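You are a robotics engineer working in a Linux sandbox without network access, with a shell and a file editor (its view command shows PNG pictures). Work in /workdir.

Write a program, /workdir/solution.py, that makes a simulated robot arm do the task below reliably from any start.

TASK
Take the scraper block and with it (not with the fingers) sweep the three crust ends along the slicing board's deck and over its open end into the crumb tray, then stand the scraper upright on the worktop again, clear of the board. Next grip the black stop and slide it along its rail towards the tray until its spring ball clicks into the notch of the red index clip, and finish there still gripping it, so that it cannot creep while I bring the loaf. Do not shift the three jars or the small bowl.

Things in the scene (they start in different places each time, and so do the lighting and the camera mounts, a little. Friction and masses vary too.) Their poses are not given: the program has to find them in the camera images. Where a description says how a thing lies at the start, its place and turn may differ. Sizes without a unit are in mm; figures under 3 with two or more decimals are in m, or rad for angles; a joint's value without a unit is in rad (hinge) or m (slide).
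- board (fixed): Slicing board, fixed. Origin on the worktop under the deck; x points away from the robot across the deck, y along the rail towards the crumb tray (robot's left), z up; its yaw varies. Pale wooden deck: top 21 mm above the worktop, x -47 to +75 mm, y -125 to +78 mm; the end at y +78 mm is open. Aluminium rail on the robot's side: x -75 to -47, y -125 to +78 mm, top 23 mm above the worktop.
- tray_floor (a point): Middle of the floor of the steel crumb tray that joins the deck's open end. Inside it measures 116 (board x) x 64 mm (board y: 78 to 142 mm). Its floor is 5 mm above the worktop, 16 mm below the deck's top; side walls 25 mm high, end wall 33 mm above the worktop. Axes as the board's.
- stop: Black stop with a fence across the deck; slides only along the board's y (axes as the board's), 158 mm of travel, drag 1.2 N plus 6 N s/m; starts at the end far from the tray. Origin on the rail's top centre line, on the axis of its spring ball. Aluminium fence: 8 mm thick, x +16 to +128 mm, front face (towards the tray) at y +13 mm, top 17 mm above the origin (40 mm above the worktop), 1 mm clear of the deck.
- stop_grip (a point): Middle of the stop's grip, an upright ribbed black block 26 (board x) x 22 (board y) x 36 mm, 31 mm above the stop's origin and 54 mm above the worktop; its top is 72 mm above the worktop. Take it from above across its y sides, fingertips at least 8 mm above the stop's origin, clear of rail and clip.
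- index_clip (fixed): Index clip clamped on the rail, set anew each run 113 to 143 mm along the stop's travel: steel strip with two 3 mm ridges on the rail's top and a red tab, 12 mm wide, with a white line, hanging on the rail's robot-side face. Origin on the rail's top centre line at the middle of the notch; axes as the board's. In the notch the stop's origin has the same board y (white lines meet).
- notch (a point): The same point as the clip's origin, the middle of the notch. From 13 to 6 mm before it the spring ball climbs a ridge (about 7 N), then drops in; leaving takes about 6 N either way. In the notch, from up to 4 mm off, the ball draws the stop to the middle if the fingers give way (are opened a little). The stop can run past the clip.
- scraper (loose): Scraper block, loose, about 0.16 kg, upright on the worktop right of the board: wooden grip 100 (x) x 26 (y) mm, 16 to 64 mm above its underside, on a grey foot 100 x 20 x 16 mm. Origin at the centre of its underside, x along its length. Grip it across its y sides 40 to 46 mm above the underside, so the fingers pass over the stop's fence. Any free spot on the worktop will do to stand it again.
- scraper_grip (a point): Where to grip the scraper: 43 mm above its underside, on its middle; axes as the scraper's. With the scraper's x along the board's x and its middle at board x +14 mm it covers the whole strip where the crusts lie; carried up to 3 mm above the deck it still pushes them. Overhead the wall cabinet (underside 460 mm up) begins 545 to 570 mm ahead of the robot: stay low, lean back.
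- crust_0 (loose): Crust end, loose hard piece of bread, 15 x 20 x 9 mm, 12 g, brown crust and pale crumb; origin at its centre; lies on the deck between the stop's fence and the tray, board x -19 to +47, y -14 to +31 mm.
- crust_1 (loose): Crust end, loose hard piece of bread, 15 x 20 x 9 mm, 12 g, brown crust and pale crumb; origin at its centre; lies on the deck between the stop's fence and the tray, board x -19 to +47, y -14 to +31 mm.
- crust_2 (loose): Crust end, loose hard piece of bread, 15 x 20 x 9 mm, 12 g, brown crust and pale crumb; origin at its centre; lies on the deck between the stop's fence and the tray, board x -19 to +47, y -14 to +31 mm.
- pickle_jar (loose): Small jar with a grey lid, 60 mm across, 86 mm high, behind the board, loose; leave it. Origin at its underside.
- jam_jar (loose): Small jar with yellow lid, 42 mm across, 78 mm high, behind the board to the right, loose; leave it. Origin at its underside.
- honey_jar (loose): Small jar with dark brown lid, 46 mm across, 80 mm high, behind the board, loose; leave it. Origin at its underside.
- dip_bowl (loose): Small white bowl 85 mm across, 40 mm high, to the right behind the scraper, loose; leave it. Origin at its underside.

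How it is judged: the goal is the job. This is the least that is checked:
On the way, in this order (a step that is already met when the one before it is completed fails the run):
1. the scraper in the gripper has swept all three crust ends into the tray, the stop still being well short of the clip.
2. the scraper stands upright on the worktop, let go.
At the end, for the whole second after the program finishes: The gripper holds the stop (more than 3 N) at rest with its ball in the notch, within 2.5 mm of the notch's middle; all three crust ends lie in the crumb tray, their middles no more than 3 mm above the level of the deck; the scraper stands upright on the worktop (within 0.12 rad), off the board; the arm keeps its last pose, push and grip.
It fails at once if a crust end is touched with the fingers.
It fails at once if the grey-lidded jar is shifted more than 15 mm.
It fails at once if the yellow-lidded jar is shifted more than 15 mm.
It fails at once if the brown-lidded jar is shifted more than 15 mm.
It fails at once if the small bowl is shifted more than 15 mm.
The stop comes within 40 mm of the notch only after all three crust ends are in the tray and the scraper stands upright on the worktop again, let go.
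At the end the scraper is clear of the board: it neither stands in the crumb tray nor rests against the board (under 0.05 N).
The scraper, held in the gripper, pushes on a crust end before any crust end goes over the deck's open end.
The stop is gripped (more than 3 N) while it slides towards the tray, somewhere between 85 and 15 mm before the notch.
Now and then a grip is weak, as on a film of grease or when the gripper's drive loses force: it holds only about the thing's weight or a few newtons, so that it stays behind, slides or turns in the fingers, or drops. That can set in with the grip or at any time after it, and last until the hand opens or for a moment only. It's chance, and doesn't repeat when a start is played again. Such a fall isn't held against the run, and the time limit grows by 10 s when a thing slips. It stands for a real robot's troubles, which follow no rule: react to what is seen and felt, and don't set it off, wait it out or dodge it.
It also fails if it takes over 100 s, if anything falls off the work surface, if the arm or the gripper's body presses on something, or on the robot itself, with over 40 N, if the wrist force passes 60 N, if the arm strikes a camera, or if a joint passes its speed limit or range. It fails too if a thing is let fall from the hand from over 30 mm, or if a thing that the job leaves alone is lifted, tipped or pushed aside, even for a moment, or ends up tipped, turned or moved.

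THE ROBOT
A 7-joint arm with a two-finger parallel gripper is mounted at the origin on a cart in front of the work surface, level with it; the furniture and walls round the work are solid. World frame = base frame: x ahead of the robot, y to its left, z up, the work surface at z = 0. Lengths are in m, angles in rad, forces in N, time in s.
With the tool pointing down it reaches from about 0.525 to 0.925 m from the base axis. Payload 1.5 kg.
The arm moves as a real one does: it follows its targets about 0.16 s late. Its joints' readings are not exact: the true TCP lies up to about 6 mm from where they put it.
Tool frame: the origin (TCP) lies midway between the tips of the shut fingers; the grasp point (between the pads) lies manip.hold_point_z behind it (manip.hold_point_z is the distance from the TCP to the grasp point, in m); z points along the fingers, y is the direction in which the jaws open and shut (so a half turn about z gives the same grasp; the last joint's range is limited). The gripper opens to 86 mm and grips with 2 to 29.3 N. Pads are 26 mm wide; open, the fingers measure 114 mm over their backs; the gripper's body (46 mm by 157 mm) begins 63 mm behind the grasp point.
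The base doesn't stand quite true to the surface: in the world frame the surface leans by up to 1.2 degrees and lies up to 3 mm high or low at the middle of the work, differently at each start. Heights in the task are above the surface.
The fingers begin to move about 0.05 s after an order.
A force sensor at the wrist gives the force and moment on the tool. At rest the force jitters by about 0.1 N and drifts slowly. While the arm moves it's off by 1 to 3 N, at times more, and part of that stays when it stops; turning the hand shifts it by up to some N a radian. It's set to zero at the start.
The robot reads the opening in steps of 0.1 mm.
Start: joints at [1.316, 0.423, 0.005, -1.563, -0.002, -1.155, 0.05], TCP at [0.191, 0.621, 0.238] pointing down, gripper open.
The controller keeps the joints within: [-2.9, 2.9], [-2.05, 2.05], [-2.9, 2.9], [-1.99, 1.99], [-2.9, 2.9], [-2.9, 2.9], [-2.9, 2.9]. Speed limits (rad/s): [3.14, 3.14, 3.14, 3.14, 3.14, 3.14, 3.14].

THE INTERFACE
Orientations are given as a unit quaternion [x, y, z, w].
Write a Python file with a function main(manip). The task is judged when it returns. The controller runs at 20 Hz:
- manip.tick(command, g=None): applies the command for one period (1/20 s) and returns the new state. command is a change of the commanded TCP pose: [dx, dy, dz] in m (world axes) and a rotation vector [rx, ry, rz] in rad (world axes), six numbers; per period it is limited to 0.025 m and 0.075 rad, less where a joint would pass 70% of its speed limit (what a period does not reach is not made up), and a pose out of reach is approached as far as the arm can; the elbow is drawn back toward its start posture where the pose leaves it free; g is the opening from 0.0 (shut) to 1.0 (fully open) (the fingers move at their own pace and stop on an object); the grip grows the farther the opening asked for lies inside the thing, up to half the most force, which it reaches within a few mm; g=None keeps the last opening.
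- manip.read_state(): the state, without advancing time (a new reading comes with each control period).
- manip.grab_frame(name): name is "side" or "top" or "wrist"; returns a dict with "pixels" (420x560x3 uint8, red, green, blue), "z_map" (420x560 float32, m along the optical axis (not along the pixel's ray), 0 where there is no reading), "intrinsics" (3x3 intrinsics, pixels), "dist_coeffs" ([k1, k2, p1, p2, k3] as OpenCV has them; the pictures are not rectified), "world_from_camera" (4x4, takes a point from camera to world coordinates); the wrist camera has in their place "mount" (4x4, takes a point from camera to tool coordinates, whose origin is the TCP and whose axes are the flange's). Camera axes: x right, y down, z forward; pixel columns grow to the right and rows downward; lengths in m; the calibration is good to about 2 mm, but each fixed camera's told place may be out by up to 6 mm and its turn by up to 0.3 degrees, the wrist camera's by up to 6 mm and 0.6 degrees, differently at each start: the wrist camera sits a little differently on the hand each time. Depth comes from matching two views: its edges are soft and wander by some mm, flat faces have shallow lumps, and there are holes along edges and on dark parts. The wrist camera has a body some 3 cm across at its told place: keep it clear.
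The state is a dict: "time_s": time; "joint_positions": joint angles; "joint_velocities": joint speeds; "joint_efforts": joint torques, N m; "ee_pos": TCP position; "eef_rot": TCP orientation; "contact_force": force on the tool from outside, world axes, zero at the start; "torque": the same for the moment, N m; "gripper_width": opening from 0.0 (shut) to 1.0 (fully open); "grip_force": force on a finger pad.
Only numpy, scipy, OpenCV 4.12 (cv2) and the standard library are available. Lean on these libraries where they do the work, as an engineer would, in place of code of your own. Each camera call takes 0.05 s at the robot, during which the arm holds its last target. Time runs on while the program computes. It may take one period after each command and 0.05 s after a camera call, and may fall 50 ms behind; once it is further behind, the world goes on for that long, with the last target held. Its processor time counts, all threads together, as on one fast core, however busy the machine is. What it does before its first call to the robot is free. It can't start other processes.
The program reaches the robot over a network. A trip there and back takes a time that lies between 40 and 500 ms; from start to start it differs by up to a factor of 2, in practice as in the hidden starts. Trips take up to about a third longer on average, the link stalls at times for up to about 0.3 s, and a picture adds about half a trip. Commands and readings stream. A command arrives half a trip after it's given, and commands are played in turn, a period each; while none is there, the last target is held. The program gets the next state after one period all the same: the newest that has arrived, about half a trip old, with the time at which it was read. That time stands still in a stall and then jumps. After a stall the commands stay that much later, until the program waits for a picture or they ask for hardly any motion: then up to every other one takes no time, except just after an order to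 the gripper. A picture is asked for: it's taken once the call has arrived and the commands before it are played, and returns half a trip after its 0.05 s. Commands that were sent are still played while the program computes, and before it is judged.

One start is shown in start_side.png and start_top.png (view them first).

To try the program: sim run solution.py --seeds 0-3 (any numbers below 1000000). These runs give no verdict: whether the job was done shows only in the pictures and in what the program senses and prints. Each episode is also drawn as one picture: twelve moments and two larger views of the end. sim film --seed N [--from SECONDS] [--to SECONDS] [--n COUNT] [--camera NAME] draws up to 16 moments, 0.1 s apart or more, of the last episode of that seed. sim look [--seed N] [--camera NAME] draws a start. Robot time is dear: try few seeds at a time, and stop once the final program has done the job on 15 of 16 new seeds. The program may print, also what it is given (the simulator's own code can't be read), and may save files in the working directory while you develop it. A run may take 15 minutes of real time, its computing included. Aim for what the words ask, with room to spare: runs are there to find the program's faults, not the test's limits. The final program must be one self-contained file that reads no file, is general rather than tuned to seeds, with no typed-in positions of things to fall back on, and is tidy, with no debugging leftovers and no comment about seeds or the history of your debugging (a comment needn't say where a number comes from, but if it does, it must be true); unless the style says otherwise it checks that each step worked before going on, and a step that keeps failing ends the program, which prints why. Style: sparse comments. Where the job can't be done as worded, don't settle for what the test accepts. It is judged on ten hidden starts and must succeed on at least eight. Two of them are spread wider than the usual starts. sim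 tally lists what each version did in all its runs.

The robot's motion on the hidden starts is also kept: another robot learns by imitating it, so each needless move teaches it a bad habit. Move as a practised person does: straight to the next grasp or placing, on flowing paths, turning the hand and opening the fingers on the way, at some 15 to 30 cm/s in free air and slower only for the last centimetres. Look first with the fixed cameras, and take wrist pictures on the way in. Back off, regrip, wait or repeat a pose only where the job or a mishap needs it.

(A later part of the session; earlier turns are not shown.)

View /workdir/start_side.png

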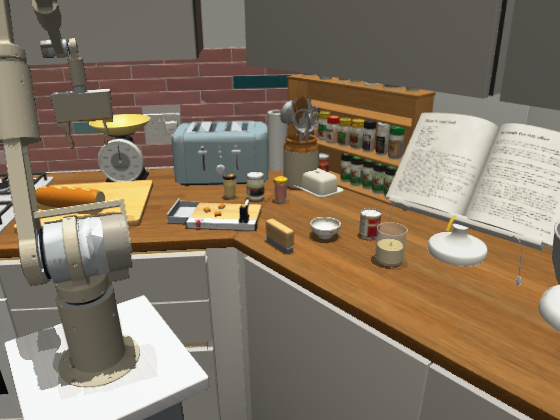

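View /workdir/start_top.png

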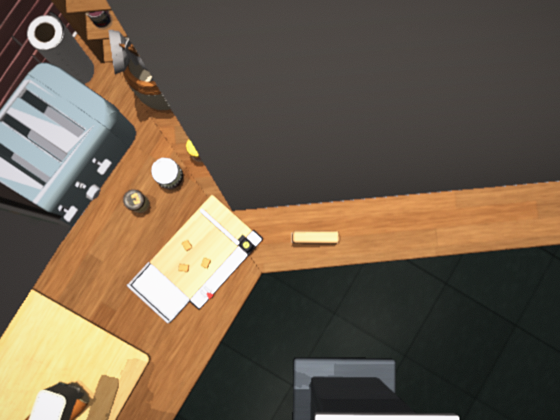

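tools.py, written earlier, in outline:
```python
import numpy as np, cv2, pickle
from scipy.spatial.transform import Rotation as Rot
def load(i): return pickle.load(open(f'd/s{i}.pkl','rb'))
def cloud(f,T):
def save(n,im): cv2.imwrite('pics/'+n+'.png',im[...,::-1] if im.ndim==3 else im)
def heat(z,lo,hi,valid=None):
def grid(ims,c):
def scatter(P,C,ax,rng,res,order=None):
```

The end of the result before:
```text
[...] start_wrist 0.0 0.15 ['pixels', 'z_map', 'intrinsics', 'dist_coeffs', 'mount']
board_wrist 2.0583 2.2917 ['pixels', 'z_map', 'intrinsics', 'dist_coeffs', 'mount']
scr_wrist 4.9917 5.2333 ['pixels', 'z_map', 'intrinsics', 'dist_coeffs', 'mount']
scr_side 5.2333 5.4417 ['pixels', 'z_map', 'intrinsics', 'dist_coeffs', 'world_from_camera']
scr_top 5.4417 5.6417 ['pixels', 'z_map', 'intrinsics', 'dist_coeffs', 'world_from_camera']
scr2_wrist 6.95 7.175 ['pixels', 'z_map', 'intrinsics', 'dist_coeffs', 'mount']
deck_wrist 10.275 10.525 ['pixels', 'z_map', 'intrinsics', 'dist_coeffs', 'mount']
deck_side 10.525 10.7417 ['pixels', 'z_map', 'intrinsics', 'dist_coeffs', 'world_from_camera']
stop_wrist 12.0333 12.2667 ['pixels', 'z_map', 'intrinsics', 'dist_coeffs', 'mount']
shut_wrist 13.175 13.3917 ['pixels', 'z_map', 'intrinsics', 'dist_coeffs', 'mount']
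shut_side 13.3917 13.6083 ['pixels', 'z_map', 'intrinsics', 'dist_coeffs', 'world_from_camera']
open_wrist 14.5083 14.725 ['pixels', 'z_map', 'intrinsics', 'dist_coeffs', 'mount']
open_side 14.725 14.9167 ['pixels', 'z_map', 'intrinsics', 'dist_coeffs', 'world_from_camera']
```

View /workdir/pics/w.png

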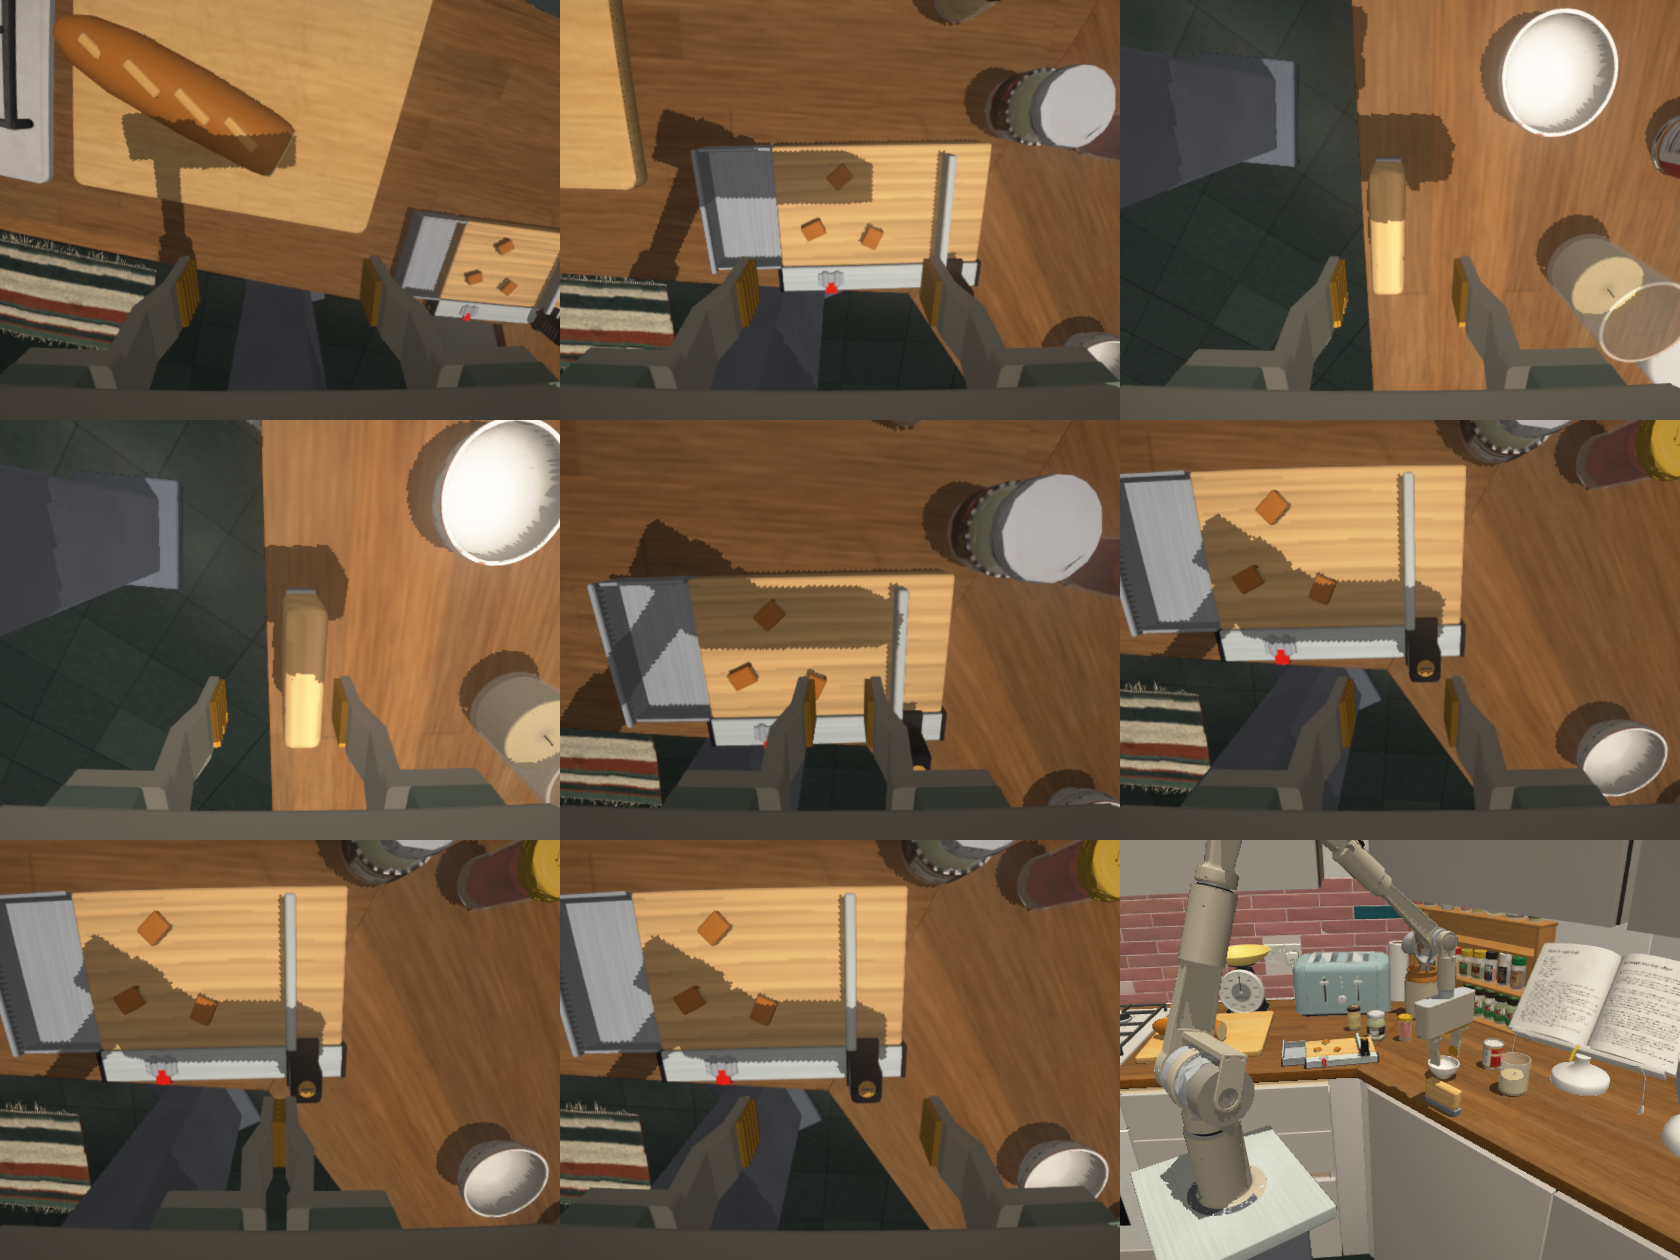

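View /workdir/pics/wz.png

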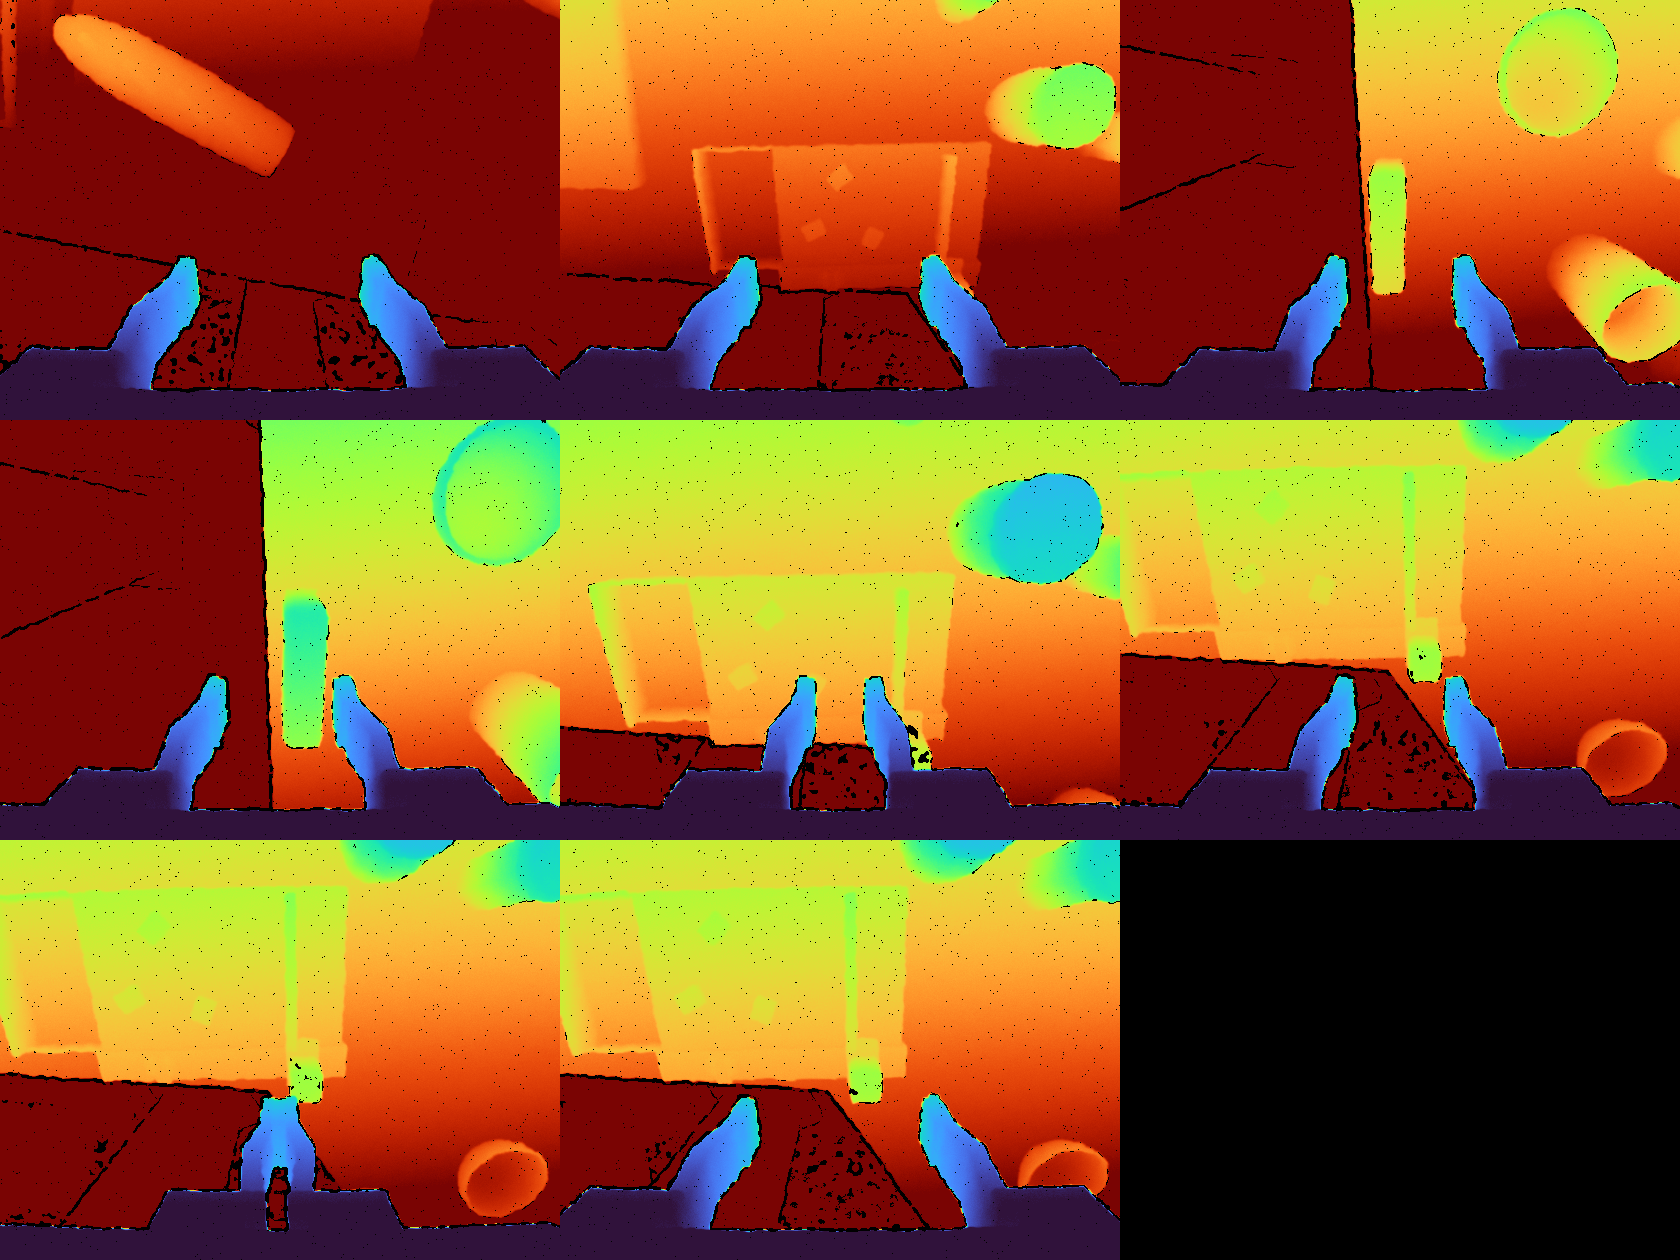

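```bash
cd /workdir; cat > kin.py <<'E'
from tools import *
from scipy.optimize import least_squares
np.set_printoptions(precision=4,suppress=True,linewidth=200)
log,pics=pickle.load(open('d/ex.pkl','rb'))
Q=np.array([l[0]['joint_positions'] for l in log]);P=np.array([l[0]['ee_pos'] for l in log]);R=Rot.from_quat([l[0]['eef_rot'] for l in log])
import itertools
best=[]
for sg in itertools.product([1,-1],repeat=7):
    r=Rot.identity(len(Q))
    for i,a in enumerate('zyzyzyz'): r=r*Rot.from_euler(a,Q[:,i]*sg[i])
    d=r.inv()*R; m=d.mean(); best.append(((d*m.inv()).magnitude().max(),sg,m.as_rotvec()))
best.sort(key=lambda b:b[0]);print(best[:3])
sg=best[0][1]
r=Rot.identity(len(Q));A=[np.tile(np.eye(3),(len(Q),1,1))]
for i,a in enumerate('zyzyzyz'):
    r=r*Rot.from_euler(a,Q[:,i]*sg[i]);A.append(r.as_matrix())
cols=[(0,2),(1,0),(1,1),(2,0),(2,2),(3,0),(3,1),(4,0),(4,2),(5,0),(5,1),(6,0),(6,2),(7,0),(7,1)]
M=np.stack([A[i][:,:,j].ravel() for i,j in cols],1)
x=np.linalg.lstsq(M,P.ravel(),rcond=None)[0];print(list(zip(cols,x.round(4))),abs(M@x-P.ravel()).max())
E
python3 kin.py
python3 - <<'E'
import sys;sys.path.insert(0,'/workdir')
import os;os.chdir('/workdir')
from tools import *
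ims=[]
for i in range(10):
    f=load(i)['wrist'];print(i,f['mount'][:3,3].round(4),Rot.from_matrix(f['mount'][:3,:3]).as_euler('xyz',degrees=True).round(2),f['intrinsics'][[0,0,1],[0,2,2]].round(1),f['dist_coeffs'][0].round(3))
    if i<6: ims.append(cv2.resize(f['pixels'][235:400,100:460],None,fx=2.3,fy=2.3,interpolation=cv2.INTER_CUBIC))
save('w',grid(ims,2))
f=load(1)['wrist'];P=cloud(f,f['mount']);m=(f['z_map']>0)&(f['z_map']<.2);P=P[m];C=np.clip(f['pixels'][m]*2.,0,255).astype(np.uint8)
a=scatter(P,C,([0,1,0],[0,0,-1]),((-.1,.1),(-.02,.1)),.00025,P[:,0])
b=scatter(P,C,([0,1,0],[1,0,0]),((-.1,.1),(-.06,.06)),.00025,P[:,2])
save('m',np.vstack([a,b]))
E
```

View /workdir/pics/w.png

View /workdir/pics/m.png

```text
[(np.float64(9.001559252135635e-16), (1, 1, 1, -1, 1, -1, 1), array([-0.    ,  0.    ,  3.1416])), (np.float64(0.011227445032411616), (1, -1, 1, 1, 1, 1, 1), array([-0.0064, -0.0002,  3.1416])), (np.float64(0.3209001228665662), (1, 1, 1, -1, -1, -1, 1), array([ 0.2468, -0.1438, -2.9337]))]
[((0, 2), np.float64(0.2439)), ((1, 0), np.float64(-0.0)), ((1, 1), np.float64(0.0644)), ((2, 0), np.float64(0.0)), ((2, 2), np.float64(0.5083)), ((3, 0), np.float64(-0.0)), ((3, 1), np.float64(-0.0603)), ((4, 0), np.float64(0.0)), ((4, 2), np.float64(0.4813)), ((5, 0), np.float64(-0.0)), ((5, 1), np.float64(-0.0352)), ((6, 0), np.float64(-0.0)), ((6, 2), np.float64(0.2745)), ((7, 0), np.float64(0.0)), ((7, 1), np.float64(-0.0))] 1.4432899320127035e-15
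0 [ 0.0838 -0.0022 -0.1335] [-1.927e+01  7.000e-02  9.003e+01] [292.8 284.3 205.1] -0.039
1 [ 0.0838 -0.0022 -0.1335] [-1.927e+01  7.000e-02  9.003e+01] [292.8 284.3 205.1] -0.039
2 [ 0.0838 -0.0022 -0.1335] [-1.927e+01  7.000e-02  9.003e+01] [292.8 284.3 205.1] -0.039
3 [ 0.0838 -0.0022 -0.1335] [-1.927e+01  7.000e-02  9.003e+01] [292.8 284.3 205.1] -0.039
4 [ 0.0838 -0.0022 -0.1335] [-1.927e+01  7.000e-02  9.003e+01] [292.8 284.3 205.1] -0.039
5 [ 0.0838 -0.0022 -0.1335] [-1.927e+01  7.000e-02  9.003e+01] [292.8 284.3 205.1] -0.039
6 [ 0.0838 -0.0022 -0.1335] [-1.927e+01  7.000e-02  9.003e+01] [292.8 284.3 205.1] -0.039
7 [ 0.0838 -0.0022 -0.1335] [-1.927e+01  7.000e-02  9.003e+01] [292.8 284.3 205.1] -0.039
8 [ 0.0838 -0.0022 -0.1335] [-1.927e+01  7.000e-02  9.003e+01] [292.8 284.3 205.1] -0.039
9 [ 0.0838 -0.0022 -0.1335] [-1.927e+01  7.000e-02  9.003e+01] [292.8 284.3 205.1] -0.039
```

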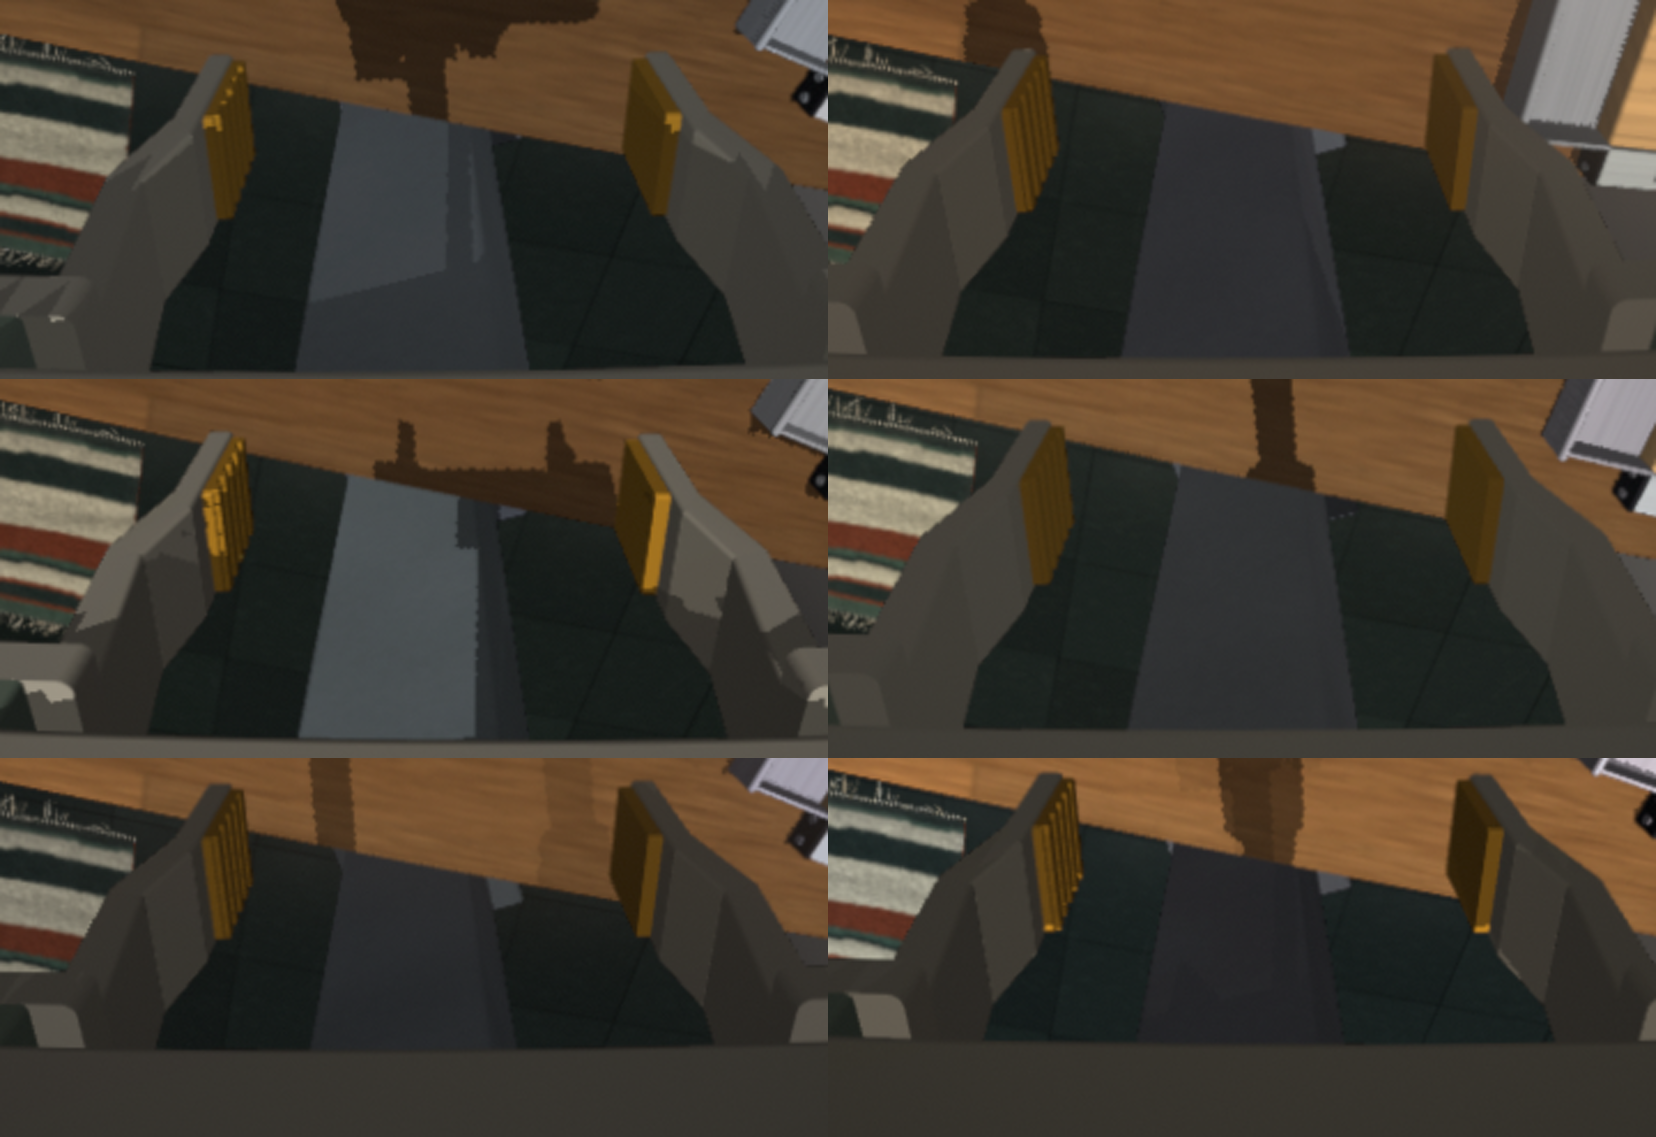

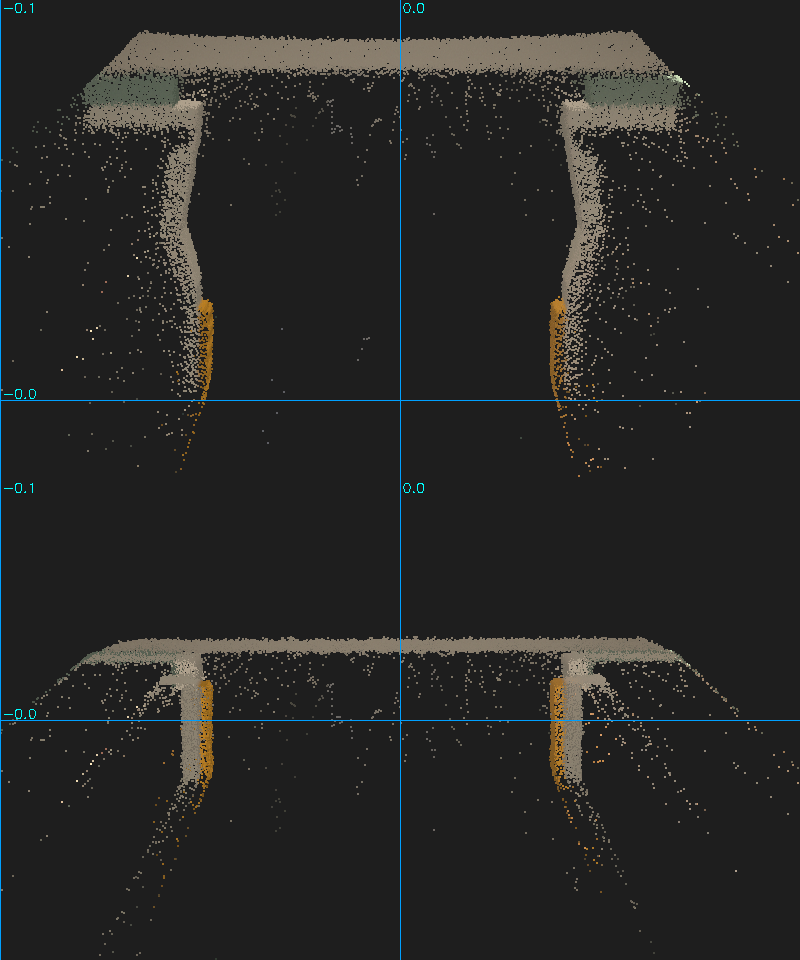

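```bash
cd /workdir; cat >> tools.py <<'E'
SG=(1,1,1,-1,1,-1,1)
def fk(q):
    off=[(0,0,.2439),(0,.0644,0),(0,0,.5083),(0,-.0603,0),(0,0,.4813),(0,-.0352,0),(0,0,.2745),(0,0,0)]
    R=np.eye(3);p=np.array(off[0],float);out=[]
    for i,a in enumerate('zyzyzyz'):
        R=R@Rot.from_euler(a,q[i]*SG[i]).as_matrix();out.append((p.copy(),R));p=p+R@off[i+1]
    return out,p,R@np.diag([-1,-1,1])
E
python3 - <<'E'
from tools import *
log,pics=pickle.load(open('d/ex.pkl','rb'))
Ps=[];Cs=[]
for k in ['scr_side','scr_top','deck_side','shut_side','open_side']:
    f,a,b=pics[k];P=cloud(f,f['world_from_camera']);ok=f['z_map']>0
    fr,_,_=fk(b['joint_positions']);o,R=fr[4]
    L=(P[ok]-o)@R;m=(abs(L[:,0])<.09)&(abs(L[:,1])<.12)&(L[:,2]>-.05)&(L[:,2]<.56)
    Ps.append(L[m]);Cs.append(f['pixels'][ok][m])
P=np.vstack(Ps);C=np.clip(np.vstack(Cs)*1.5,0,255).astype(np.uint8)
save('m',np.vstack([scatter(P,C,([0,0,1],[1,0,0]),((-.05,.6),(-.12,.12)),.0005),scatter(P,C,([0,0,1],[0,1,0]),((-.05,.6),(-.12,.12)),.0005)]))
for i in range(10):
    f=load(i)['side'];P=cloud(f,f['world_from_camera'])[f['z_map']>0]
    m=(P[:,2]>.48)&(P[:,2]<.7)&(P[:,0]>.45)&(P[:,0]<.65)&(P[:,1]>-.2)&(P[:,1]<.28)
    c=np.polyfit(P[m,1],P[m,0],1);print(i,c.round(3),np.polyval(c,.3).round(3))
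E
for s in $(seq 10 45); do sim look --seed $s --camera top; done > looks.txt
python3 - <<'E'
import cv2,numpy as np
from tools import grid
fs=[l.split()[-1] for l in open('/workdir/looks.txt')]
ims=[cv2.resize(cv2.imread(f)[120:380,80:480],None,fx=.7,fy=.7,interpolation=cv2.INTER_AREA) for f in fs]
for i,im in enumerate(ims):cv2.putText(im,str(10+i),(220,20),0,.6,(0,255,255),2)
cv2.imwrite('pics/tops.png',grid(ims,6))
E
```

View /workdir/pics/m.png

View /workdir/pics/tops.png

```text
0 [-0.113  0.584] 0.55
1 [-0.113  0.591] 0.557
2 [-0.116  0.579] 0.544
3 [-0.115  0.574] 0.54
4 [-0.119  0.586] 0.55
5 [-0.117  0.579] 0.544
6 [-0.116  0.589] 0.555
7 [-0.115  0.572] 0.538
8 [-0.113  0.586] 0.552
9 [-0.119  0.588] 0.553
```

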